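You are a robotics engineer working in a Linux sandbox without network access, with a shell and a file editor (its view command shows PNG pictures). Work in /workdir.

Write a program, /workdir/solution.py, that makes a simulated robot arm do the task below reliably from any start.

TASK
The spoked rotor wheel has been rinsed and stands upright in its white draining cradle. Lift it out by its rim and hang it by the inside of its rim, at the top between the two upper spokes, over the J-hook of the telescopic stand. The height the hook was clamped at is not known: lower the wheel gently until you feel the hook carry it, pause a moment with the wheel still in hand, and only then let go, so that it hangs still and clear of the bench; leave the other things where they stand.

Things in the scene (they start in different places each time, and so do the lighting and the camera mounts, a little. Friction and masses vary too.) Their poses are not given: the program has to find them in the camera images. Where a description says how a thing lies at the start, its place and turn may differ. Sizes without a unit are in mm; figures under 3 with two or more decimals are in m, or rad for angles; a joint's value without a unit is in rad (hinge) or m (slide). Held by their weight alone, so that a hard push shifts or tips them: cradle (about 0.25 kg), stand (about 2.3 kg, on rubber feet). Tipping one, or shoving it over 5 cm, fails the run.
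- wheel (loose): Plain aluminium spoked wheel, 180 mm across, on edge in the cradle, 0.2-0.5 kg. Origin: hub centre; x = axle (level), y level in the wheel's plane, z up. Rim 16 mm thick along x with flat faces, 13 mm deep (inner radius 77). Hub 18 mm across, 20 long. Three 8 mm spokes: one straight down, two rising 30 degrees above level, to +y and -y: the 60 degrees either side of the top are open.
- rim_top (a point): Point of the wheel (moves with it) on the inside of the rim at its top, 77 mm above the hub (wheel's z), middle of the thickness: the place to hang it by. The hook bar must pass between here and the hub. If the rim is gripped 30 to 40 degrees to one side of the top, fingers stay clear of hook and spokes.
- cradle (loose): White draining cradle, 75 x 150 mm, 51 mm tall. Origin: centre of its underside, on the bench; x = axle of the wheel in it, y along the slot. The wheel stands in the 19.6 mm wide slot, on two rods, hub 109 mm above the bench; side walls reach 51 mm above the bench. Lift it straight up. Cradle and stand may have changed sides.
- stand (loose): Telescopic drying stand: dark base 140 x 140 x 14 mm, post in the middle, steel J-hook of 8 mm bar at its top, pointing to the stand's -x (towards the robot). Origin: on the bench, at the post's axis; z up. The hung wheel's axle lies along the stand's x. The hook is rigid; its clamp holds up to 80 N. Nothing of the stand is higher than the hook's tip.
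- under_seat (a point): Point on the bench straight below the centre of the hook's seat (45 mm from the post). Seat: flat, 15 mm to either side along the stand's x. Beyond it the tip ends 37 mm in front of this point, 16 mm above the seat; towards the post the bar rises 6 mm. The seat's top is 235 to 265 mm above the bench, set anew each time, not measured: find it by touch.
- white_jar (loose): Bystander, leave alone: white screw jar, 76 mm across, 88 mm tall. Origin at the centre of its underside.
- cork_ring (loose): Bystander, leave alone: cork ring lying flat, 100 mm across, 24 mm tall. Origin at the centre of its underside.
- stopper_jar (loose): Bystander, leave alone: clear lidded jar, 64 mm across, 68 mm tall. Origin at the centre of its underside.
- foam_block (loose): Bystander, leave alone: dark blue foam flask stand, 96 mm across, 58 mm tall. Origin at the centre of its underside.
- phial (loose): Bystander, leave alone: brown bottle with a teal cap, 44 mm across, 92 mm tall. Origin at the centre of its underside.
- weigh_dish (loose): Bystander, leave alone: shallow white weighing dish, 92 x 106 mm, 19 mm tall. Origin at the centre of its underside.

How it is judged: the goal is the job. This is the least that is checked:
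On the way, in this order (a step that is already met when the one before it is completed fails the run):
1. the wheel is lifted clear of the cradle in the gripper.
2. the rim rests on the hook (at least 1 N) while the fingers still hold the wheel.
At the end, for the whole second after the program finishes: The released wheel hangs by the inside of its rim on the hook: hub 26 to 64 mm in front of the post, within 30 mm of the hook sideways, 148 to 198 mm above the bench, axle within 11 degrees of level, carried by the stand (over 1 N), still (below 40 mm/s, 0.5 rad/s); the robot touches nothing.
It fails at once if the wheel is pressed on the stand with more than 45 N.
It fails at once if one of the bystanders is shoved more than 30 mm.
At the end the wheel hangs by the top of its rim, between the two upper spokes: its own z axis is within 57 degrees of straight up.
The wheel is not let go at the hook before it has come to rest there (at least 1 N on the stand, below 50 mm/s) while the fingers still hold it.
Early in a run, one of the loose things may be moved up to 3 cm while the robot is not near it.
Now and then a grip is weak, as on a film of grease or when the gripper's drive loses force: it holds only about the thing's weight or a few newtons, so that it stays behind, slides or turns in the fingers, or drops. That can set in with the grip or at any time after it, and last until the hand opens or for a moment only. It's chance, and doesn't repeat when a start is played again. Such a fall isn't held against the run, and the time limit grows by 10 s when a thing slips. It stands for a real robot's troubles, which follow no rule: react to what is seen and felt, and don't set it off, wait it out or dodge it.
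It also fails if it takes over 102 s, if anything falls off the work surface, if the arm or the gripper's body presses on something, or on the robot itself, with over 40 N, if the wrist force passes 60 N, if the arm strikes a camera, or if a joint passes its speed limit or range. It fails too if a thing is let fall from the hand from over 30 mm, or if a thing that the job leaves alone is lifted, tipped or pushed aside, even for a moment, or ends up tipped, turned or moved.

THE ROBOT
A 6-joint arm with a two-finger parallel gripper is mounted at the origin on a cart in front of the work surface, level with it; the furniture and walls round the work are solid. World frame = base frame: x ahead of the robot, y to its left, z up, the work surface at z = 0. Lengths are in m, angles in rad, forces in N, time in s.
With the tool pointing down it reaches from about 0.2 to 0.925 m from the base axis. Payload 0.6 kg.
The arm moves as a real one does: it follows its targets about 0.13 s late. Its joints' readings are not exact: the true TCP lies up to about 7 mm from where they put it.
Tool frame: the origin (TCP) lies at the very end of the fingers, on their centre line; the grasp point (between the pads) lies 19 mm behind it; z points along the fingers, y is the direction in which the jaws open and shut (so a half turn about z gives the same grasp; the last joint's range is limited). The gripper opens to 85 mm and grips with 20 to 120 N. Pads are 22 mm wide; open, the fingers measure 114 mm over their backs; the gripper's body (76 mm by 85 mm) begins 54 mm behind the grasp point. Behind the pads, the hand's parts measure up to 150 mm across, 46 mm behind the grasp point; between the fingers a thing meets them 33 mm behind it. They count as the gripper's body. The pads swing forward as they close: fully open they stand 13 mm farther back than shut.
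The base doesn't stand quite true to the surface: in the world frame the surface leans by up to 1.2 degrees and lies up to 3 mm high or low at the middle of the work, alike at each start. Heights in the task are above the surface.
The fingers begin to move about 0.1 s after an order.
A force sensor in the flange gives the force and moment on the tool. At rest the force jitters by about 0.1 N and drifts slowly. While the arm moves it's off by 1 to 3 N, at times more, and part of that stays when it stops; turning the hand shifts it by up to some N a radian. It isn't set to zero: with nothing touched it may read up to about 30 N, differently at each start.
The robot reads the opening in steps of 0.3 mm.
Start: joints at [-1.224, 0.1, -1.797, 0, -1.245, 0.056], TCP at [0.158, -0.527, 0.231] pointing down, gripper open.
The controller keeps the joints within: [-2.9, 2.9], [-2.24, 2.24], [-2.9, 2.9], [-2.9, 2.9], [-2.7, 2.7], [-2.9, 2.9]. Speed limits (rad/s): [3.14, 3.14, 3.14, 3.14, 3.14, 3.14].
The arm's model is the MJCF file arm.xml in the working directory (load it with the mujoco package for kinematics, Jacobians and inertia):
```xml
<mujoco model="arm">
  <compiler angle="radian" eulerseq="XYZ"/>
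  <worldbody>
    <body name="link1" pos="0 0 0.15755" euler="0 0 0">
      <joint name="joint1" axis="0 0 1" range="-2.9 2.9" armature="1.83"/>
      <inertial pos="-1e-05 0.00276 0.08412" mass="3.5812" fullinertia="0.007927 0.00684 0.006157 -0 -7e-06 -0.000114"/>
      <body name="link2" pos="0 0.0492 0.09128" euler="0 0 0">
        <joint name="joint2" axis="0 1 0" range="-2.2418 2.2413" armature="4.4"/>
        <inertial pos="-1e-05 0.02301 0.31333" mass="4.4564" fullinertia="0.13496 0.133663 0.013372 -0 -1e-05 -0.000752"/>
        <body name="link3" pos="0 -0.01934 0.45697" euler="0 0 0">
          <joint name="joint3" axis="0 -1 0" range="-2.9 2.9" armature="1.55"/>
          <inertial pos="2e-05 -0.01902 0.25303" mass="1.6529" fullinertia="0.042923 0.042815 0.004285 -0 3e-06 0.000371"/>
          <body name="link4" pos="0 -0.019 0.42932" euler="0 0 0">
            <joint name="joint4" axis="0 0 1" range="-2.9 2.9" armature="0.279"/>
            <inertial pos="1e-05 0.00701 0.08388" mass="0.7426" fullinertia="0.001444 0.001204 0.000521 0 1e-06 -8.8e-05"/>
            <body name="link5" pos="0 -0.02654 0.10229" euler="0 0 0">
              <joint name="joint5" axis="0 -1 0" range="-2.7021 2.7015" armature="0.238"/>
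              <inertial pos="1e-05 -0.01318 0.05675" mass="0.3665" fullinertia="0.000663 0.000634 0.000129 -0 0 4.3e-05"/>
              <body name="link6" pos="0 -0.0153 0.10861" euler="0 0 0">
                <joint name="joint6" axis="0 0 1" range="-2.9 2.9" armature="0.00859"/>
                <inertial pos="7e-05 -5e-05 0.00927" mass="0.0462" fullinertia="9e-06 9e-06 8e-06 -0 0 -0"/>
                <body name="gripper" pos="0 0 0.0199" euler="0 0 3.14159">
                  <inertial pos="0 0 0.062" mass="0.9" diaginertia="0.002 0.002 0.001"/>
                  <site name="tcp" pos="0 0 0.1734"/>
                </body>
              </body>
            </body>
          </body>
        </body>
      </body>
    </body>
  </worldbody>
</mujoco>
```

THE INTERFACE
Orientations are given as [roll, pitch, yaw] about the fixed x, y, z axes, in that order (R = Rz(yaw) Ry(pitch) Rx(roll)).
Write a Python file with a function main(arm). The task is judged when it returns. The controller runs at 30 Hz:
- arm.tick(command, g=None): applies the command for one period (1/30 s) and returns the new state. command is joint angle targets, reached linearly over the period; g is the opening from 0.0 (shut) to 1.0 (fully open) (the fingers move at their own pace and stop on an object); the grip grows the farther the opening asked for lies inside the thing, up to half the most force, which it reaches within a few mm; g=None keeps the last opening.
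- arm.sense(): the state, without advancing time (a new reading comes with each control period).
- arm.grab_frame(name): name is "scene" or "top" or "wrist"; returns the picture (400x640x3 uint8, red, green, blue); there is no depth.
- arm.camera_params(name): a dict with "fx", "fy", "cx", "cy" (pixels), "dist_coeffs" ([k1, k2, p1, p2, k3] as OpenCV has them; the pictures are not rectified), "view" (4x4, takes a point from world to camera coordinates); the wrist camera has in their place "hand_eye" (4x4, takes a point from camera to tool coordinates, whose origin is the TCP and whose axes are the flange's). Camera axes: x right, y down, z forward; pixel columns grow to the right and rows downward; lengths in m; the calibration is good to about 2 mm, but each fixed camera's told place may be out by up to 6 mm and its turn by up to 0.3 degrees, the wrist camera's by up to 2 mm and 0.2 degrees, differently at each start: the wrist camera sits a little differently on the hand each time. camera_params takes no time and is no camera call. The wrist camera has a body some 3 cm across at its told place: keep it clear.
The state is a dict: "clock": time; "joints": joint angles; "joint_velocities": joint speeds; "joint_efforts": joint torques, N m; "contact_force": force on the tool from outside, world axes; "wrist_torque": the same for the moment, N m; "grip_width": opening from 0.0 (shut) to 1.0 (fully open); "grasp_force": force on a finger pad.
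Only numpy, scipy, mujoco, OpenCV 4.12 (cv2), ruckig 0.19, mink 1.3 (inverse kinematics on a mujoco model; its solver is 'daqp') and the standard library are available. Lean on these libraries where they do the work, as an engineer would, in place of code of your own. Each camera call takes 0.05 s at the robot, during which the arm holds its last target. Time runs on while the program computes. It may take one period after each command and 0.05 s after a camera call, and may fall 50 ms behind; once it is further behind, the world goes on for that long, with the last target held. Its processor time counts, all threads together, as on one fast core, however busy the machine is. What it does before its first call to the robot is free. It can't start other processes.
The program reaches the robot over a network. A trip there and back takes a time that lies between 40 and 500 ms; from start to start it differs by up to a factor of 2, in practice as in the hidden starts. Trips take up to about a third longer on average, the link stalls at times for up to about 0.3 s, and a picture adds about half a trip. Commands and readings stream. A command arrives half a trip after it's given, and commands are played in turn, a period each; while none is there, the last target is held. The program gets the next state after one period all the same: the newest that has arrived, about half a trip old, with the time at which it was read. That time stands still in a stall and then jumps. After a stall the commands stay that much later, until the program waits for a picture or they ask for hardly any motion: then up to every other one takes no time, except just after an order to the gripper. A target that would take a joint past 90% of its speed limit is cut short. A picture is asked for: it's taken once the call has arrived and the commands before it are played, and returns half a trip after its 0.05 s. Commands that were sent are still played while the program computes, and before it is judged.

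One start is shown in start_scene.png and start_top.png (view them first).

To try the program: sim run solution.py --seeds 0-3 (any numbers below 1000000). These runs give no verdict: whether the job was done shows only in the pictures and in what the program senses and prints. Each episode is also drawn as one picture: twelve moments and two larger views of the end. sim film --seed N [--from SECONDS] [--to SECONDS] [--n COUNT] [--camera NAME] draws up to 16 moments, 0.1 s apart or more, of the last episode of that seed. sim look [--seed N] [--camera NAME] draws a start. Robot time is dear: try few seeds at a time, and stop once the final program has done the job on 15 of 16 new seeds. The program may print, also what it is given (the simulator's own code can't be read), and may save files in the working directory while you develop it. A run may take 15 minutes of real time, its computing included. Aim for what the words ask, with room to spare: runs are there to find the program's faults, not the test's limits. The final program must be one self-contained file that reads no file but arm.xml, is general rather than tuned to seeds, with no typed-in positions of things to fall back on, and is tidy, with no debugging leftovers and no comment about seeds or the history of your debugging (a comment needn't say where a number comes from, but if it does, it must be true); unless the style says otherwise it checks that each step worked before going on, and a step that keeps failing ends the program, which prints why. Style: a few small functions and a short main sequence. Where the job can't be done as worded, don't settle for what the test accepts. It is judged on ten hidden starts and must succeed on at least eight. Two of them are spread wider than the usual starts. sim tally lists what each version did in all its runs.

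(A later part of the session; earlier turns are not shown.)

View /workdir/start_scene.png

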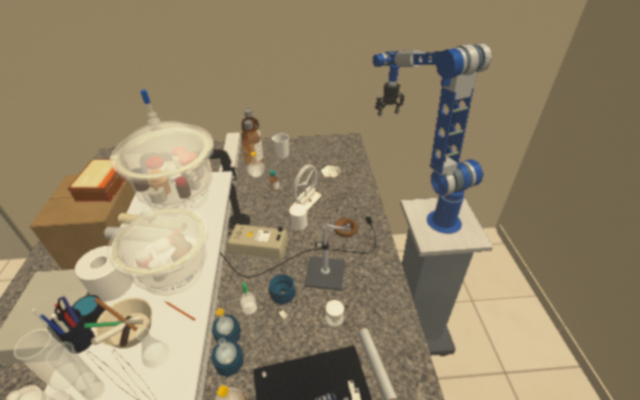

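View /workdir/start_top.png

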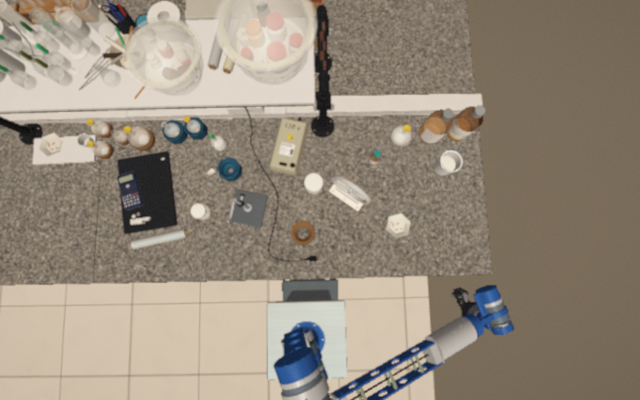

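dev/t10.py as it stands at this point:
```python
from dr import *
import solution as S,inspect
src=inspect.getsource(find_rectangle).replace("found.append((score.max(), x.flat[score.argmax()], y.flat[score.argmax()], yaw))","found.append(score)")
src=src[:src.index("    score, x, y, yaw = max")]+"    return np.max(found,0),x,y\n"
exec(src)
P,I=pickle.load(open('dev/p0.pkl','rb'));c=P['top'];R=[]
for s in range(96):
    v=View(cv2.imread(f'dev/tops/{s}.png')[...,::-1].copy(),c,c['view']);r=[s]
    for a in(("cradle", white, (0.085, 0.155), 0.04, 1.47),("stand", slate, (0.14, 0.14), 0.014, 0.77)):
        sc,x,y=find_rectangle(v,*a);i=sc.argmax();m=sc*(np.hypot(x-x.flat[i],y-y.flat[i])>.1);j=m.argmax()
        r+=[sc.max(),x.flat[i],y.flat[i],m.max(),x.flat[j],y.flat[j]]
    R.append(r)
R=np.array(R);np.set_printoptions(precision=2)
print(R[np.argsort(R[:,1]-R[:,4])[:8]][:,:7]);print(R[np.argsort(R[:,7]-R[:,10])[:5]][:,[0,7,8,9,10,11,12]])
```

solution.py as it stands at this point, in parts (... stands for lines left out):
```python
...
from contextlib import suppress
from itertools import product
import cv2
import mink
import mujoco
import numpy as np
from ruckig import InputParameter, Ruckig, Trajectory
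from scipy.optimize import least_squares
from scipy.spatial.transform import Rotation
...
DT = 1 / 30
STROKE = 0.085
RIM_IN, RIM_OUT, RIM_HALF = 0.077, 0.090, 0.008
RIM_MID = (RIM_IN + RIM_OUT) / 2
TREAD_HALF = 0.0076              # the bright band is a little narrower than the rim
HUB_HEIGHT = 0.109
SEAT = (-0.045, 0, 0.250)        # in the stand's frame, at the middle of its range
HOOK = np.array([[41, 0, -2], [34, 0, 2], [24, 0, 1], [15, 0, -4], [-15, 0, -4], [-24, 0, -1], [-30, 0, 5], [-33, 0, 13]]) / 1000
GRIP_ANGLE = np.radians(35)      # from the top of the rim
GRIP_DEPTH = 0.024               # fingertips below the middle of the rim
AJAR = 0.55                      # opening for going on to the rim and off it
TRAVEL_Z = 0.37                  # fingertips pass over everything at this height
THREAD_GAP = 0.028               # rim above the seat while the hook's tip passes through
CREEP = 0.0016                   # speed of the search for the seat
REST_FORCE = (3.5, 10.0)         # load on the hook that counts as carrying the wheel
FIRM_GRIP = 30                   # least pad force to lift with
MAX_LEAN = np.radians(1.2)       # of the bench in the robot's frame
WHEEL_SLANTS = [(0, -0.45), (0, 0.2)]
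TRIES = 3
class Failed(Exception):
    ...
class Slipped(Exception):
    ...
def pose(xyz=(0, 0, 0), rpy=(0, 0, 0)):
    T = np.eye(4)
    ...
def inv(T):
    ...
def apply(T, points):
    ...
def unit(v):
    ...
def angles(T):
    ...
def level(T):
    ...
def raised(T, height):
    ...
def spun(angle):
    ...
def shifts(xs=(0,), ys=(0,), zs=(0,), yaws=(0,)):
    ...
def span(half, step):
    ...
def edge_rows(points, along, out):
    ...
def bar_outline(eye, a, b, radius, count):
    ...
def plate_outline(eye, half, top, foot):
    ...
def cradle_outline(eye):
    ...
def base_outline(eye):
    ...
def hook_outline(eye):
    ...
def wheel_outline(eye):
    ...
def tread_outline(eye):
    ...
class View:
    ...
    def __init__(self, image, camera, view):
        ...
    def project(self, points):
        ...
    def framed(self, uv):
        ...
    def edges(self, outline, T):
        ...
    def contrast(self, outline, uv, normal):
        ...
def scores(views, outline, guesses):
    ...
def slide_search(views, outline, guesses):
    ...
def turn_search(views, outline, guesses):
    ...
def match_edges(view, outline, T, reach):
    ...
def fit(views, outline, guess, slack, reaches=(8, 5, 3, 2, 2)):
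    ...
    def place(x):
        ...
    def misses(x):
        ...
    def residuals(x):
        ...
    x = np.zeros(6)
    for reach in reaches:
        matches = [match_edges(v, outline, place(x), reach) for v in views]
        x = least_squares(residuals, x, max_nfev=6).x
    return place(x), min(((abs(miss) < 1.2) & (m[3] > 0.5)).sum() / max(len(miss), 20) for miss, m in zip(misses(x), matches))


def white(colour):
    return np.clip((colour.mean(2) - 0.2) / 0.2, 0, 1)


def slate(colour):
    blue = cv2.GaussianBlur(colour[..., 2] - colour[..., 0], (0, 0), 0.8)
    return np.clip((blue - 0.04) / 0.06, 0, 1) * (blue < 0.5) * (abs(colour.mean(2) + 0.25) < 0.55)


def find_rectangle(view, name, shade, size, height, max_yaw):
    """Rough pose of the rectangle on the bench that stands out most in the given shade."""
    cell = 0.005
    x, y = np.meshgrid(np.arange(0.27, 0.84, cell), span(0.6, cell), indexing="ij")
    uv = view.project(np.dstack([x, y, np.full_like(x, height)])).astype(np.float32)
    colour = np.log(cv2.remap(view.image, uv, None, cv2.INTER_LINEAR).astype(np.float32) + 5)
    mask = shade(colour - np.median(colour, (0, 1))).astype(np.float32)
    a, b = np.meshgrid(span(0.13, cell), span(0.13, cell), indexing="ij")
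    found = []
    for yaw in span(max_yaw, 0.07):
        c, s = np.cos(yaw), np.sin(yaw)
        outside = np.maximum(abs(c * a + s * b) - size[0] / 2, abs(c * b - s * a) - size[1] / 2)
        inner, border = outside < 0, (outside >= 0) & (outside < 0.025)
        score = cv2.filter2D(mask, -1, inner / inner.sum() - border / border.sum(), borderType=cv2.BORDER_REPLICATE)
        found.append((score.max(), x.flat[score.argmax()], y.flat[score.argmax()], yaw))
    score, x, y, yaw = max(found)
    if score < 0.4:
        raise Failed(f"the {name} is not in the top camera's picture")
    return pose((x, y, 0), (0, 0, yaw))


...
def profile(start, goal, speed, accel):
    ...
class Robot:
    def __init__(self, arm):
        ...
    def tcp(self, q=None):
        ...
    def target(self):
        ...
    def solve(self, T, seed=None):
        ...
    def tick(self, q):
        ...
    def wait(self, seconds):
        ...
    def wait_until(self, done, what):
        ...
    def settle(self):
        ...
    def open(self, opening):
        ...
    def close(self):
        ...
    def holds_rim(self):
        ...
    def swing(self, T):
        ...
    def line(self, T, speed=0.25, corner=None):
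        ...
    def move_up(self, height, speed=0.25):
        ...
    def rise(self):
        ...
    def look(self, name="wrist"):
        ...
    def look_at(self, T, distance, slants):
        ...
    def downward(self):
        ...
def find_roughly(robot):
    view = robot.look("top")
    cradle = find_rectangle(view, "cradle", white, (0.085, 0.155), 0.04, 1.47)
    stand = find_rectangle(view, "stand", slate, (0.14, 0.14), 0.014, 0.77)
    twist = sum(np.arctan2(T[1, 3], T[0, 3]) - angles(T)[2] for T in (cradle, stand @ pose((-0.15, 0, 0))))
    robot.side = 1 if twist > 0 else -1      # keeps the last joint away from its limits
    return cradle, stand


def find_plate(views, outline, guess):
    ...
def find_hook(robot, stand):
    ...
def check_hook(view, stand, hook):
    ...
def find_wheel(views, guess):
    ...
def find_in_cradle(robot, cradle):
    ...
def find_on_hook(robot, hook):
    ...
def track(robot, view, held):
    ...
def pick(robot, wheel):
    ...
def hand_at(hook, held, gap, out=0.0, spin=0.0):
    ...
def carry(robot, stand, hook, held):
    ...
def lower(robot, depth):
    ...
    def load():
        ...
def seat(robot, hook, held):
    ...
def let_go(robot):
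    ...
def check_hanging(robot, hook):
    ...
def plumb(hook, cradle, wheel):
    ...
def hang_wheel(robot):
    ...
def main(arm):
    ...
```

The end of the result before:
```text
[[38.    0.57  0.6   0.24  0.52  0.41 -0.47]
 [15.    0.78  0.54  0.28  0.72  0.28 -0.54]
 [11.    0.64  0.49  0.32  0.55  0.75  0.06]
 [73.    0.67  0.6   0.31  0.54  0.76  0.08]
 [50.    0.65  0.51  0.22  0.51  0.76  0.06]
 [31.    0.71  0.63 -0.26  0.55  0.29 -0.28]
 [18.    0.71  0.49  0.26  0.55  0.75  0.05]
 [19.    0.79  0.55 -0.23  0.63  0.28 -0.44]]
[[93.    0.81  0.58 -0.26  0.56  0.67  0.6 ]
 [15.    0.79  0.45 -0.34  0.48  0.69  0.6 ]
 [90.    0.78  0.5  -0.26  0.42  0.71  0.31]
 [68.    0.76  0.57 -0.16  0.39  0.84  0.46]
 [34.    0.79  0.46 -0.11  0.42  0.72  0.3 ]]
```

```bash
cd /workdir; python - <<'E'
s=open('solution.py').read()
a=s.index("def white(");b=s.index("def find_rectangle")
s=s[:a]+'''def blueness(colour):
    return cv2.GaussianBlur(colour[..., 2] - colour[..., 0], (0, 0), 0.8)


def white(colour):
    """From log colour relative to the bench: 1 where it is bright and not beige."""
    return np.clip((colour.mean(2) - 0.15) / 0.2, 0, 1) * np.clip((blueness(colour) + 0.08) / 0.05, 0, 1)


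def slate(colour):
    """Likewise: 1 where it is a little bluer than the bench and not much darker."""
    blue = blueness(colour)
    return np.clip((blue - 0.04) / 0.06, 0, 1) * (blue < 0.5) * (abs(colour.mean(2) + 0.25) < 0.55)


'''+s[b:]
open('solution.py','w').write(s)
E
echo "print(np.sort(R[:,1])[:8])" >> dev/t10.py; python dev/t10.py
python - <<'E'
import cv2,numpy as np
cv2.imwrite('/workdir/m.png',np.hstack([cv2.resize(cv2.imread(f'/workdir/dev/tops/{s}.png')[110:280,170:470],None,fx=2,fy=2) for s in(38,11,73)]))
E
```

View /workdir/m.png

```text
[[38.    0.61  0.6   0.24  0.5   0.41 -0.45]
 [15.    0.81  0.54  0.28  0.68  0.28 -0.54]
 [25.    0.63  0.52  0.32  0.46  0.54  0.42]
 [11.    0.7   0.49  0.32  0.52  0.4  -0.37]
 [76.    0.72  0.57  0.35  0.52  0.36 -0.39]
 [73.    0.72  0.6   0.3   0.52  0.44 -0.39]
 [47.    0.8   0.55  0.26  0.6   0.84 -0.43]
 [18.    0.76  0.49  0.26  0.56  0.76  0.05]]
[[93.    0.81  0.58 -0.26  0.56  0.67  0.6 ]
 [15.    0.79  0.45 -0.34  0.48  0.69  0.6 ]
 [90.    0.78  0.5  -0.26  0.42  0.71  0.31]
 [68.    0.76  0.57 -0.16  0.39  0.84  0.46]
 [34.    0.79  0.46 -0.11  0.42  0.72  0.3 ]]
[0.61 0.63 0.7  0.72 0.72 0.72 0.73 0.74]
```

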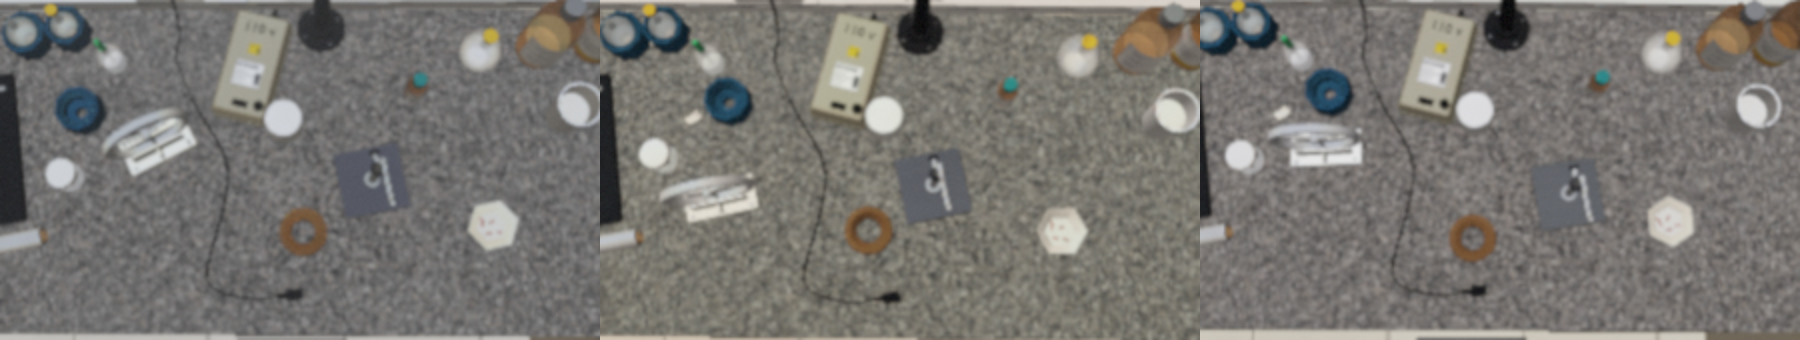

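```bash
cd /workdir; python - <<'E'
s=open('solution.py').read()
s=s.replace("    mask = shade(colour - np.median(colour, (0, 1))).astype(np.float32)\n","    mask = shade(colour - np.median(colour, (0, 1))).astype(np.float32)\n    mask = cv2.morphologyEx(mask, cv2.MORPH_CLOSE, np.ones((5, 5), np.uint8))\n")
s=s.replace("(0.085, 0.155)","(0.09, 0.165)")
open('solution.py','w').write(s)
E
sed -i 's/(0.085, 0.155)/(0.09, 0.165)/' dev/t10.py; python dev/t10.py; cat solution.py
```

```text
[[15.    0.77  0.54  0.29  0.71  0.27 -0.54]
 [25.    0.65  0.52  0.32  0.52  0.68 -0.6 ]
 [18.    0.75  0.48  0.27  0.6   0.76  0.05]
 [52.    0.74  0.46  0.28  0.59  0.68 -0.6 ]
 [61.    0.8   0.6   0.25  0.62  0.84 -0.43]
 [94.    0.74  0.5  -0.29  0.56  0.45 -0.4 ]
 [70.    0.77  0.5   0.3   0.57  0.67 -0.6 ]
 [23.    0.79  0.47 -0.22  0.58  0.67 -0.6 ]]
[[54.    0.81  0.5  -0.3   0.46  0.66  0.25]
 [90.    0.85  0.5  -0.26  0.5   0.71  0.31]
 [42.    0.92  0.56 -0.25  0.56  0.7   0.6 ]
 [60.    0.85  0.62  0.23  0.49  0.71  0.6 ]
 [93.    0.88  0.58 -0.26  0.51  0.67  0.6 ]]
[0.65 0.72 0.73 0.73 0.73 0.73 0.74 0.74]
"""Lift the spoked wheel out of its cradle and hang it on the stand's J-hook.

The top camera finds cradle and stand roughly, outlines fitted to wrist pictures
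give the exact poses, and the seat of the hook is found by touch.
Poses are 4x4 matrices; lengths are in m, angles in rad, forces in N.
"""
from contextlib import suppress
from itertools import product

import cv2
import mink
import mujoco
import numpy as np
from ruckig import InputParameter, Ruckig, Trajectory
from scipy.optimize import least_squares
from scipy.spatial.transform import Rotation

cv2.setNumThreads(1)

DT = 1 / 30
STROKE = 0.085
RIM_IN, RIM_OUT, RIM_HALF = 0.077, 0.090, 0.008
RIM_MID = (RIM_IN + RIM_OUT) / 2
TREAD_HALF = 0.0076              # the bright band is a little narrower than the rim
HUB_HEIGHT = 0.109
SEAT = (-0.045, 0, 0.250)        # in the stand's frame, at the middle of its range
HOOK = np.array([[41, 0, -2], [34, 0, 2], [24, 0, 1], [15, 0, -4], [-15, 0, -4], [-24, 0, -1], [-30, 0, 5], [-33, 0, 13]]) / 1000
GRIP_ANGLE = np.radians(35)      # from the top of the rim
GRIP_DEPTH = 0.024               # fingertips below the middle of the rim
AJAR = 0.55                      # opening for going on to the rim and off it
TRAVEL_Z = 0.37                  # fingertips pass over everything at this height
THREAD_GAP = 0.028               # rim above the seat while the hook's tip passes through
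CREEP = 0.0016                   # speed of the search for the seat
REST_FORCE = (3.5, 10.0)         # load on the hook that counts as carrying the wheel
FIRM_GRIP = 30                   # least pad force to lift with
MAX_LEAN = np.radians(1.2)       # of the bench in the robot's frame
WHEEL_SLANTS = [(0, -0.45), (0, 0.2)]
TRIES = 3


class Failed(Exception):
    """A step did not work; the message says why."""


class Slipped(Exception):
    """The wheel is not held as it should be and has to be picked up anew."""


# ---------------------------------------------------------------- geometry

def pose(xyz=(0, 0, 0), rpy=(0, 0, 0)):
    T = np.eye(4)
    T[:3, :3] = Rotation.from_euler("xyz", rpy).as_matrix()
    T[:3, 3] = xyz
    return T


def inv(T):
    return np.linalg.inv(T)


def apply(T, points):
    """Transform points by a pose, or by each pose of a stack."""
    return np.asarray(points) @ np.swapaxes(T[..., :3, :3], -1, -2) + (T[:3, 3] if T.ndim == 2 else T[:, None, :3, 3])


def unit(v):
    return v / np.maximum(np.linalg.norm(v, axis=-1, keepdims=True), 1e-9)


def angles(T):
    return Rotation.from_matrix(T[:3, :3]).as_euler("xyz")


def level(T):
    return pose(T[:3, 3], (0, 0, angles(T)[2]))


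def raised(T, height):
    return pose((0, 0, height)) @ T


def spun(angle):
    """A turn about x, the wheel's axle."""
    c, s = np.cos(angle), np.sin(angle)
    return np.array([[1, 0, 0, 0], [0, c, -s, 0], [0, s, c, 0], [0, 0, 0, 1.0]])


def shifts(xs=(0,), ys=(0,), zs=(0,), yaws=(0,)):
    turns = np.array([pose(rpy=(0, 0, yaw)) for yaw in yaws])
    grid = np.tile(np.eye(4), (len(xs) * len(ys) * len(zs), 1, 1, 1))
    grid[:, 0, :3, 3] = list(product(xs, ys, zs))
    return (grid @ turns).reshape(-1, 4, 4)


def span(half, step):
    return np.arange(-half, half + step / 2, step)


# ---------------------------------------------------------------- outlines
# An outline takes the camera's place in the thing's frame and returns rows of
# [point, direction of the edge, direction out of the thing].

def edge_rows(points, along, out):
    return np.hstack(np.broadcast_arrays(points, along, out))


def bar_outline(eye, a, b, radius, count):
    axis = np.linspace(a, b, count)
    out = unit(np.cross(b - a, axis - eye))
    return np.vstack([edge_rows(axis + radius * o, unit(b - a), o) for o in (out, -out)])


def plate_outline(eye, half, top, foot):
    rows = []
    for out in np.array([[1, 0, 0], [-1, 0, 0], [0, 1, 0], [0, -1, 0]]):
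        along = np.cross(out, [0, 0, 1])
        points = (out + np.linspace(-0.9, 0.9, 16)[:, None] * along) * [*half, 0]
        points[:, 2] = foot if (eye - points[0]) @ out > 0 else top
        rows.append(edge_rows(points, along, out))
    return np.vstack(rows)


def cradle_outline(eye):
    return plate_outline(eye, (0.0375, 0.075), 0.008, 0.008)


def base_outline(eye):
    return plate_outline(eye, (0.069, 0.069), 0.014, 0.004)


def hook_outline(eye):
    """The bar and its round tip; the origin is the middle of the seat's top."""
    rows = [bar_outline(eye, a, b, 0.0037, 1 + int(np.linalg.norm(b - a) / 0.003)) for a, b in zip(HOOK, HOOK[1:])]
    ray = unit(HOOK[-1] - eye)
    across = unit(np.cross(HOOK[-1] - HOOK[-2], ray))
    fan = np.linspace(-1, 1, 7)[:, None]
    out = np.cos(fan) * np.cross(ray, across) + np.sin(fan) * across
    return np.vstack(rows + [edge_rows(HOOK[-1] + 0.0035 * out, np.cross(out, ray), out)])


def wheel_outline(eye):
    """Hub, spokes and the rim's round faces; its flat faces are as dark as the bench."""
    axle = np.array([1.0, 0, 0])
    turn = np.radians(np.arange(0, 360, 5))
    radial = np.stack([0 * turn, np.sin(turn), np.cos(turn)], 1)
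    rows = [bar_outline(eye, -0.009 * axle, 0.009 * axle, 0.009, 6)]
    rows += [bar_outline(eye, 0.016 * d, 0.072 * d, 0.004, 10) for d in radial[12::24] if abs(d @ unit(eye)) < 0.8]
    for face, (radius, sign) in product((axle, -axle), ((RIM_OUT, 1), (RIM_IN, -1))):
        points = radius * radial + RIM_HALF * face
        seen = (sign * (unit(eye - points) * radial).sum(1) > 0.1) & (sign * radial @ unit(eye) > 0.3)
        rows.append(edge_rows(points, np.cross(radial, axle), face)[seen])
    rows = np.vstack(rows)
    rays = rows[:, :3] + 0.001 * rows[:, 6:] + np.arange(0.004, 0.19, 0.003)[:, None, None] * unit(eye - rows[:, :3])
    behind_rim = (abs(rays[..., 0]) < RIM_HALF) & (abs(np.hypot(rays[..., 1], rays[..., 2]) - RIM_MID) < RIM_OUT - RIM_MID)
    return rows[~behind_rim.any(0)]


def tread_outline(eye):
    """The rim seen edge-on from the hand: both sides of its tread and the two horizons."""
    axle = np.array([1.0, 0, 0])
    turn = np.arctan2(eye[1], eye[2]) + np.linspace(-1, 1, 41) * np.arccos(RIM_OUT / np.hypot(eye[1], eye[2]))
    radial = np.stack([0 * turn, np.sin(turn), np.cos(turn)], 1)
    rows = [edge_rows(RIM_OUT * radial + TREAD_HALF * face, np.cross(radial, axle), face)[3:-3] for face in (axle, -axle)]
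    rows += [edge_rows(RIM_OUT * d + np.linspace(-0.006, 0.006, 14)[:, None] * axle, axle, d) for d in radial[[0, -1]]]
    return np.vstack(rows)


# ---------------------------------------------------------------- vision

class View:
    """A picture with its camera model; `view` takes world points to the camera."""

    def __init__(self, image, camera, view):
        self.image, self.camera, self.view = image, camera, np.asarray(view)
        self.eye = inv(self.view)[:3, 3]
        colour = cv2.GaussianBlur(image.astype(np.float32), (0, 0), 0.7) + 25
        self.bright = colour.mean(2) / np.median(colour[::4, ::4])
        self.blue = 3 * np.log(colour[..., 2] / colour[..., 0])

    def project(self, points):
        c, p = self.camera, apply(self.view, points)
        u = p[..., :2] / np.maximum(p[..., 2:], 1e-3)
        r2 = np.minimum((u * u).sum(-1, keepdims=True), 3)
        return u * (1 + r2 * (c["dist_coeffs"][0] + r2 * c["dist_coeffs"][1])) * [c["fx"], c["fy"]] + [c["cx"], c["cy"]]

    def framed(self, uv):
        return ((uv > 3) & (uv < np.array(self.bright.shape[::-1]) - 4)).all(-1)

    def edges(self, outline, T):
        """The outline's points, and for each its pixel and its outward normal in the picture."""
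        rows = outline(apply(inv(T), self.eye))
        uv, ahead, outside = (self.project(apply(T, rows[:, :3] + 1e-3 * d)) for d in (0, rows[:, 3:6], rows[:, 6:]))
        normal = unit(ahead - uv)[:, ::-1] * [1, -1]
        return rows[:, :3], uv, normal * np.sign(((outside - uv) * normal).sum(1, keepdims=True))

    def contrast(self, outline, uv, normal):
        """How much brighter (the stand's base: bluer) the picture is just inside these pixels than outside."""
        plane, step = self.blue if outline is base_outline else self.bright, 0
        for out, along in product((-1, 1), (-2, 0, 2)):
            at = uv + out * normal + along * normal[:, ::-1] * [1, -1]
            step = step - out / 3 * cv2.remap(plane, at.astype(np.float32), None, cv2.INTER_LINEAR)
        return step * self.framed(uv)


def scores(views, outline, guesses):
    """For a stack of nearby poses, how well each one's outline lies on edges."""
    total = 0
    for view in views:
        points, _, normal = view.edges(outline, guesses[len(guesses) // 2])
        total = total + np.tanh(view.contrast(outline, view.project(apply(guesses, points)), normal) / 0.2).sum(1)
    return total


def slide_search(views, outline, guesses):
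    return guesses[scores(views, outline, guesses).argmax()]


def turn_search(views, outline, guesses):
    """As slide_search, for guesses so far apart that each has an outline of its own."""
    return max(guesses, key=lambda T: scores(views, outline, T[None])[0])


def match_edges(view, outline, T, reach):
    """Outline points in the picture, the edge pixels found for them, their normals, and weights (0: none found)."""
    points, uv, normal = view.edges(outline, T)
    offsets = span(reach, 0.25)
    step = view.contrast(outline, uv + offsets[:, None, None] * normal, normal)
    best, strength = step.argmax(0), step.max(0)
    weight = (strength > 0.07) * (best > 0) * (best < len(offsets) - 1) * np.minimum(strength / 0.25, 1)
    return [a[view.framed(uv)] for a in (points, uv + offsets[best, None] * normal, normal, weight)]


def fit(views, outline, guess, slack, reaches=(8, 5, 3, 2, 2)):
    """Refine a pose within about `slack` (xyz, rpy); also gives the worst view's share of matched edges."""
    def place(x):
        return guess @ pose(*np.split(x * slack, 2))

    def misses(x):
        T = place(x)
        return [((v.project(apply(T, p)) - uv) * n).sum(1) for v, (p, uv, n, _) in zip(views, matches)]

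    def residuals(x):
        r = np.concatenate([miss * m[3] for miss, m in zip(misses(x), matches)])
        return np.r_[np.sign(r) * np.sqrt(np.log1p(r * r)), x]

    x = np.zeros(6)
    for reach in reaches:
        matches = [match_edges(v, outline, place(x), reach) for v in views]
        x = least_squares(residuals, x, max_nfev=6).x
    return place(x), min(((abs(miss) < 1.2) & (m[3] > 0.5)).sum() / max(len(miss), 20) for miss, m in zip(misses(x), matches))


def blueness(colour):
    return cv2.GaussianBlur(colour[..., 2] - colour[..., 0], (0, 0), 0.8)


def white(colour):
    """From log colour relative to the bench: 1 where it is bright and not beige."""
    return np.clip((colour.mean(2) - 0.15) / 0.2, 0, 1) * np.clip((blueness(colour) + 0.08) / 0.05, 0, 1)


def slate(colour):
    """Likewise: 1 where it is a little bluer than the bench and not much darker."""
    blue = blueness(colour)
    return np.clip((blue - 0.04) / 0.06, 0, 1) * (blue < 0.5) * (abs(colour.mean(2) + 0.25) < 0.55)


def find_rectangle(view, name, shade, size, height, max_yaw):
    """Rough pose of the rectangle on the bench that stands out most in the given shade."""
    cell = 0.005
    x, y = np.meshgrid(np.arange(0.27, 0.84, cell), span(0.6, cell), indexing="ij")
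    uv = view.project(np.dstack([x, y, np.full_like(x, height)])).astype(np.float32)
    colour = np.log(cv2.remap(view.image, uv, None, cv2.INTER_LINEAR).astype(np.float32) + 5)
    mask = shade(colour - np.median(colour, (0, 1))).astype(np.float32)
    mask = cv2.morphologyEx(mask, cv2.MORPH_CLOSE, np.ones((5, 5), np.uint8))
    a, b = np.meshgrid(span(0.13, cell), span(0.13, cell), indexing="ij")
    found = []
    for yaw in span(max_yaw, 0.07):
        c, s = np.cos(yaw), np.sin(yaw)
        outside = np.maximum(abs(c * a + s * b) - size[0] / 2, abs(c * b - s * a) - size[1] / 2)
        inner, border = outside < 0, (outside >= 0) & (outside < 0.025)
        score = cv2.filter2D(mask, -1, inner / inner.sum() - border / border.sum(), borderType=cv2.BORDER_REPLICATE)
        found.append((score.max(), x.flat[score.argmax()], y.flat[score.argmax()], yaw))
    score, x, y, yaw = max(found)
    if score < 0.4:
        raise Failed(f"the {name} is not in the top camera's picture")
    return pose((x, y, 0), (0, 0, yaw))


# ---------------------------------------------------------------- robot

def profile(start, goal, speed, accel):
    """A smooth move from rest to rest, one point for each period."""
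    n = len(start)
    request, path = InputParameter(n), Trajectory(n)
    request.current_position, request.target_position = list(start), list(goal)
    request.max_velocity, request.max_acceleration, request.max_jerk = [speed] * n, [accel] * n, [6 * accel] * n
    Ruckig(n).calculate(request, path)
    return [np.array(path.at_time(min(t, path.duration))[0]) for t in np.arange(DT, path.duration + DT, DT)]


class Robot:
    def __init__(self, arm):
        model = mujoco.MjModel.from_xml_path("arm.xml")
        self.config, self.limits = mink.Configuration(model), [mink.ConfigurationLimit(model)]
        self.task = mink.FrameTask("tcp", "site", position_cost=1.0, orientation_cost=0.3)
        self.arm, self.state = arm, arm.sense()
        self.cameras = {name: arm.camera_params(name) for name in ("top", "wrist")}
        self.hand_eye = np.asarray(self.cameras["wrist"]["hand_eye"])
        self.q = np.array(self.state["joints"])
        self.forces = []         # upward force on the hand, period by period
        self.side = 1            # the wrist camera lies to this side (y) of the fingers

    def tcp(self, q=None):
        self.config.update(self.state["joints"] if q is None else q)
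        return self.config.get_transform_frame_to_world("tcp", "site").as_matrix()

    def target(self):
        """Where the hand was last told to be."""
        return self.tcp(self.q)

    def solve(self, T, seed=None):
        self.config.update(self.q if seed is None else seed)
        self.task.set_target(mink.SE3.from_matrix(T))
        for _ in range(60):
            if np.linalg.norm(self.task.compute_error(self.config)) < 2e-5:
                return self.config.q.copy()
            v = mink.solve_ik(self.config, [self.task], 1.0, "daqp", damping=1e-5, limits=self.limits)
            self.config.integrate_inplace(v * 0.3 / max(0.3, abs(v).max()), 1.0)
        raise Failed(f"the hand cannot reach {T[:3, 3].round(3)}")

    def tick(self, q):
        self.q, self.state = q, self.arm.tick(q)
        self.forces.append(self.state["contact_force"][2])

    def wait(self, seconds):
        for _ in range(round(seconds / DT)):
            self.tick(self.q)

    def wait_until(self, done, what):
        for _ in range(120):
            if done(self.state):
                return
            self.tick(self.q)
        raise Failed(f"timed out waiting for {what}")

    def settle(self):
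        self.wait_until(lambda s: abs(s["joints"] - self.q).max() < 0.004 and abs(s["joint_velocities"]).max() < 0.01,
                        "the arm to stop")

    def open(self, opening):
        self.state = self.arm.tick(self.q, opening)
        self.wait_until(lambda s: abs(s["grip_width"] - opening) < 0.03, "the fingers to open")

    def close(self):
        self.state = self.arm.tick(self.q, 0.0)
        self.wait_until(lambda s: s["grip_width"] < 0.25, "the fingers to close")
        self.wait(0.3)

    def holds_rim(self):
        return abs(self.state["grip_width"] * STROKE - 2 * RIM_HALF) < 0.005

    def swing(self, T):
        """Move in joint space to T, elbow up and wrist unwound."""
        bearing = np.arctan2(T[1, 3], T[0, 3])
        seed = np.array([bearing, 0.1, -1.7, 0, -1.4, np.clip(bearing - angles(T)[2], -2.8, 2.8)])
        for q in profile(self.q, self.solve(T, seed), 1.3, 3.0):
            self.tick(q)

    def line(self, T, speed=0.25, corner=None):
        """Move the hand straight to T, or on a curve that rounds the given corner."""
        start = self.target()
        a, b = start[:3, 3], T[:3, 3]
        c = (a + b) / 2 if corner is None else corner
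        turn = Rotation.from_matrix(start[:3, :3].T @ T[:3, :3]).as_rotvec()
        length = max(np.linalg.norm(c - a) + np.linalg.norm(b - c), 0.2 * np.linalg.norm(turn), 1e-4)
        for f, in profile([0], [1], speed / length, 0.6 / length):
            step = pose((1 - f) ** 2 * a + 2 * f * (1 - f) * c + f * f * b)
            step[:3, :3] = start[:3, :3] @ Rotation.from_rotvec(f * turn).as_matrix()
            self.tick(self.solve(step))

    def move_up(self, height, speed=0.25):
        self.line(raised(self.target(), height), speed)

    def rise(self):
        self.move_up(max(TRAVEL_Z - self.target()[2, 3], 0))

    def look(self, name="wrist"):
        self.wait(0.3)
        image, camera = self.arm.grab_frame(name), self.cameras[name]
        self.state = self.arm.sense()
        self.settle()
        return View(image, camera, inv(self.tcp() @ self.hand_eye) if name == "wrist" else camera["view"])

    def look_at(self, T, distance, slants):
        """Pictures of T's origin, the hand slanted by each (roll, pitch) and the fingers out of the way."""
        target = apply(self.hand_eye, distance * np.array([0, -0.15, 1]))
        views = []
        for roll, pitch in slants:
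            for share in (1.0, 0.7, 0.4, 0.0):      # less slant where the arm cannot reach
                with suppress(Failed):
                    self.swing(T @ pose(rpy=(share * self.side * roll, share * pitch, 0)) @ self.downward() @ pose(-target))
                    break
            views.append(self.look())
        return views

    def downward(self):
        """The hand pointing down with its jaws along x."""
        return pose(rpy=(np.pi, 0, self.side * np.pi / 2))


# ---------------------------------------------------------------- finding things

def find_roughly(robot):
    view = robot.look("top")
    cradle = find_rectangle(view, "cradle", white, (0.09, 0.165), 0.04, 1.47)
    stand = find_rectangle(view, "stand", slate, (0.14, 0.14), 0.014, 0.77)
    twist = sum(np.arctan2(T[1, 3], T[0, 3]) - angles(T)[2] for T in (cradle, stand @ pose((-0.15, 0, 0))))
    robot.side = 1 if twist > 0 else -1      # keeps the last joint away from its limits
    return cradle, stand


def find_plate(views, outline, guess):
    """The cradle's or the stand's foot plate, which may have been moved since the guess."""
    guess = slide_search(views[-1:], outline, guess @ shifts(span(0.06, 0.004), span(0.06, 0.004), yaws=span(0.12, 0.12)))
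    guess = slide_search(views[-1:], outline, guess @ shifts(span(0.006, 0.002), span(0.006, 0.002), yaws=span(0.12, 0.03)))
    plate, match = fit(views, outline, guess, [0.01, 0.01, 0.01, 0.005, 0.005, 0.1])
    return level(plate), match


def find_hook(robot, stand):
    """Poses of the stand's base and of the hook's seat."""
    for attempt in range(TRIES):
        slants = [(roll - 0.1 * attempt, 0) for roll in (0.5, -0.3, 0)]
        views = robot.look_at(stand @ pose((-0.04, 0, 0.22)), 0.28, slants)
        stand, base_match = find_plate(views, base_outline, stand)
        guess = raised(stand, -stand[2, 3]) @ pose(SEAT)
        guess = slide_search(views, hook_outline, guess @ shifts(span(0.009, 0.003), span(0.012, 0.002), span(0.039, 0.003)))
        hook, match = fit(views, hook_outline, guess, [0.01, 0.01, 0.01, 0.003, 0.003, 0.003], (4, 3, 2, 2))
        print(f"hook at {hook[:3, 3].round(4)}, edges matched: base {base_match:.0%}, hook {match:.0%}")
        if base_match > 0.15 and match > 0.25:
            return stand, level(hook)
    raise Failed("the hook could not be made out")


def check_hook(view, stand, hook):
    """The hook's pose once more, from in front of it, in case the stand has been moved."""
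    moves = shifts(span(0.036, 0.002), span(0.036, 0.002))
    score = scores([view], hook_outline, hook @ moves) + scores([view], base_outline, stand @ moves)
    found, match = fit([view], hook_outline, hook @ moves[score.argmax()], [0.005, 0.005, 1e-4, 1e-3, 1e-3, 0.01], (4, 3, 2))
    if match < 0.25:
        raise Failed("the hook is not to be seen in front of the wheel")
    ahead, aside, _ = apply(inv(hook), found[:3, 3])
    if abs(ahead) < 0.005 and abs(aside) < 0.002:
        return hook
    print(f"the stand has been moved by {1000 * np.hypot(ahead, aside):.0f} mm")
    return level(found)


def find_wheel(views, guess):
    """The upright wheel near the guess, turned about its axle as it stands, or None."""
    slack = [0.01, 0.01, 0.01, 0.1, 0.05, 0.1]
    guess = slide_search(views, wheel_outline, guess @ shifts(span(0.008, 0.002), span(0.02, 0.002), span(0.01, 0.002)))
    wheel, _ = fit(views, wheel_outline, guess, slack)
    wheel = turn_search(views, wheel_outline, [level(wheel) @ spun(spin) for spin in span(1.0, 0.05)])
    wheel, match = fit(views, wheel_outline, wheel, slack, (3, 2, 2))
    print(f"wheel at {wheel[:3, 3].round(4)}, turned {angles(wheel)[0]:.2f}, edges matched: {match:.0%}")
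    return level(wheel) @ spun(angles(wheel)[0]) if match > 0.3 else None


def find_in_cradle(robot, cradle):
    """Poses of the cradle and of the wheel in it."""
    for _ in range(TRIES):
        views = robot.look_at(raised(cradle, 0.12), 0.32, WHEEL_SLANTS)
        cradle, match = find_plate(views, cradle_outline, cradle)
        wheel = find_wheel(views, raised(cradle, HUB_HEIGHT))
        if wheel is not None and match > 0.3:
            return cradle, wheel
    raise Failed("the wheel is not standing in its cradle")


def find_on_hook(robot, hook):
    hung = level(raised(hook, -RIM_IN))
    for _ in range(TRIES):
        wheel = find_wheel(robot.look_at(raised(hung, 0.02), 0.32, WHEEL_SLANTS), hung)
        if wheel is not None:
            return wheel
    raise Failed("the wheel is not hanging on the hook")


def track(robot, view, held):
    """The wheel's pose in the hand now; `held` itself is returned if it has not slipped."""
    if not robot.holds_rim():
        raise Slipped("the wheel has left the fingers")
    hand = robot.tcp()
    _, y, z = -held[2, :3]
    tilt = np.arctan2(-y, z)
    was = hand @ held @ spun(tilt)            # the wheel's frame with z along the fingers
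    _, y, z = apply(inv(was), hand[:3, 3])
    guesses = [was @ pose((0, y - RIM_MID * np.sin(angle), z + depth - RIM_MID * np.cos(angle)))
               for angle in -robot.side * np.arange(-0.4, 1.1, 0.04) for depth in np.arange(-0.004, 0.042, 0.003)]
    guess = turn_search([view], tread_outline, guesses)
    seen, match = fit([view], tread_outline, guess, [1e-5, 0.01, 0.01, 1e-5, 1e-5, 1e-5], (5, 3, 2))
    if match < 0.22:
        raise Failed("the wheel cannot be made out in the hand")
    slip = apply(inv(was), seen[:3, 3])
    before, after = (scores([view], tread_outline, T[None])[0] for T in (was, seen))
    if np.linalg.norm(slip) < 0.0025 or before > 0.85 * after:
        return held
    turn = np.arcsin(np.clip(y / RIM_MID, -1, 1)) - np.arcsin(np.clip((y - slip[1]) / RIM_MID, -1, 1))
    print(f"the wheel has slipped {1000 * np.linalg.norm(slip):.0f} mm and turned {turn:.2f} in the fingers")
    return inv(hand) @ seen @ spun(turn - tilt)


# ---------------------------------------------------------------- the job

def pick(robot, wheel):
    """Grip the rim beside its top and lift the wheel a little; returns its pose in the hand."""
    rim = RIM_MID * np.array([0, -robot.side * np.sin(GRIP_ANGLE), np.cos(GRIP_ANGLE)])
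    grip = wheel @ pose(rim - [0, 0, GRIP_DEPTH]) @ robot.downward()
    robot.open(AJAR)
    robot.line(grip @ pose((0, 0, -0.07)))
    seen, match = fit([robot.look()], tread_outline, wheel, [0.003, 0.003, 0.001, 1e-5, 0.02, 0.02])
    if match < 0.35 or np.linalg.norm(seen[:3, 3] - wheel[:3, 3]) > 0.006:
        raise Slipped("the wheel is no longer where it was seen")
    robot.line(grip, 0.12)
    robot.close()
    seen, match = fit([robot.look()], tread_outline, wheel, [0.003, 0.001, 0.001, 1e-5, 0.02, 0.02])
    if match < 0.35 or not robot.holds_rim() or robot.state["grasp_force"] < FIRM_GRIP:
        raise Slipped("the fingers have no firm hold of the rim")
    held = inv(robot.tcp()) @ seen
    robot.move_up(0.02, 0.05)
    now = track(robot, robot.look(), held)
    if now is not held:
        robot.move_up(wheel[2, 3] - (robot.tcp() @ now)[2, 3], 0.03)
        raise Slipped("the grip is too weak to lift the wheel")
    return held


def hand_at(hook, held, gap, out=0.0, spin=0.0):
    """The hand's pose that holds the top of the rim `gap` above the seat and `out` in front of it."""
    return hook @ spun(spin) @ pose((-out, 0, gap - RIM_IN)) @ inv(held)


def carry(robot, stand, hook, held):
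    """Lift the wheel straight out, bring it round to the front of the hook and pass it over the tip."""
    front = hand_at(hook, held, 0.05, out=0.10)
    robot.move_up(front[2, 3] - robot.target()[2, 3])
    aside = apply(inv(hook), robot.target()[:3, 3])[1]
    robot.line(front, 0.35, corner=front[:3, 3] + aside * hook[:3, 1])
    view = robot.look()
    held, hook = track(robot, view, held), check_hook(view, stand, hook)
    spin = angles(inv(hook) @ robot.tcp() @ held)[0]      # a wheel that has turned goes on as it hangs
    robot.line(hand_at(hook, held, THREAD_GAP, 0.06, spin))
    robot.line(hand_at(hook, held, THREAD_GAP, 0.0, spin), 0.08)
    return hook, held


def lower(robot, depth):
    """Creep down until the hook carries the wheel; False if it does not within `depth`."""
    def load():
        return np.mean(robot.forces[-4:]) - free

    robot.settle()
    robot.wait(0.3)
    free, (least, most) = np.mean(robot.forces[-8:]), REST_FORCE
    floor, deadline = robot.target()[2, 3] - depth, robot.state["clock"] + 25
    while robot.target()[2, 3] > floor and robot.state["clock"] < deadline:
        if load() < least:
            robot.tick(robot.solve(raised(robot.target(), -CREEP * DT)))
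            continue
        robot.wait(1.0)
        if least <= load() <= most:
            print(f"the hook carries the wheel with {load():.1f} N")
            return True
        if load() > most:
            robot.move_up(0.001)
            robot.wait(0.5)
    return False


def seat(robot, hook, held):
    """Lower the wheel on to the hook, hub plumb below it, and pause there with the wheel in hand."""
    held = track(robot, robot.look(), held)
    robot.line(hand_at(hook, held, 0.002), 0.05)
    felt = lower(robot, 0.016)
    for _ in range(TRIES):
        now = track(robot, robot.look(), held)
        if not felt and now is held:          # a weak grip gives way before the force can rise
            raise Failed("the hook was not felt under the rim")
        aside = apply(inv(hook), (robot.tcp() @ now)[:3, 3])[1]
        if abs(aside) < 0.003:
            return
        robot.line(hook @ spun(-aside / RIM_IN) @ inv(hook) @ robot.target(), 0.02)
    raise Slipped("the wheel will not rest plumb on the hook")


def let_go(robot):
    robot.open(AJAR)
    robot.line(robot.target() @ pose((0, 0, -0.06)), 0.1)
    robot.rise()


def check_hanging(robot, hook):
    """Watch the wheel until three pictures in a row show it at the same place under the hook."""
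    hung = level(raised(hook, -RIM_IN))
    view, asides = robot.look_at(raised(hung, 0.03), 0.33, [(0, -0.4)])[0], []
    for _ in range(10):
        wheel = find_wheel([view], hung)
        if wheel is None:
            raise Failed("the wheel is not hanging on the hook")
        asides.append(apply(inv(hung), wheel[:3, 3])[1])
        if len(asides) >= 3 and np.ptp(asides[-3:]) < 0.0015:
            return
        view = robot.look()
    raise Slipped("the wheel keeps swinging")


def plumb(hook, cradle, wheel):
    """The hook's frame with z truly upright, which is how the hub stood over the cradle."""
    up = unit(wheel[:3, 3] - cradle[:3, 3])
    return hook @ spun(np.clip(-up @ hook[:3, 1], -MAX_LEAN, MAX_LEAN))


def hang_wheel(robot):
    cradle, stand = find_roughly(robot)
    robot.rise()
    stand, hook = find_hook(robot, stand)
    on_hook = False
    for _ in range(TRIES + 1):
        try:
            if on_hook:
                held = pick(robot, find_on_hook(robot, hook))
            else:
                cradle, wheel = find_in_cradle(robot, cradle)
                hook, held = carry(robot, stand, hook, pick(robot, wheel))
                hook, on_hook = plumb(hook, cradle, wheel), True
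            seat(robot, hook, held)
            let_go(robot)
            check_hanging(robot, hook)
            return
        except Slipped as why:
            print(f"trying again: {why}")
            let_go(robot)
    raise Failed("the wheel kept slipping")


def main(arm):
    try:
        hang_wheel(Robot(arm))
        print("done: the wheel hangs still on the hook")
    except Failed as why:
        print(f"stopped: {why}")
```

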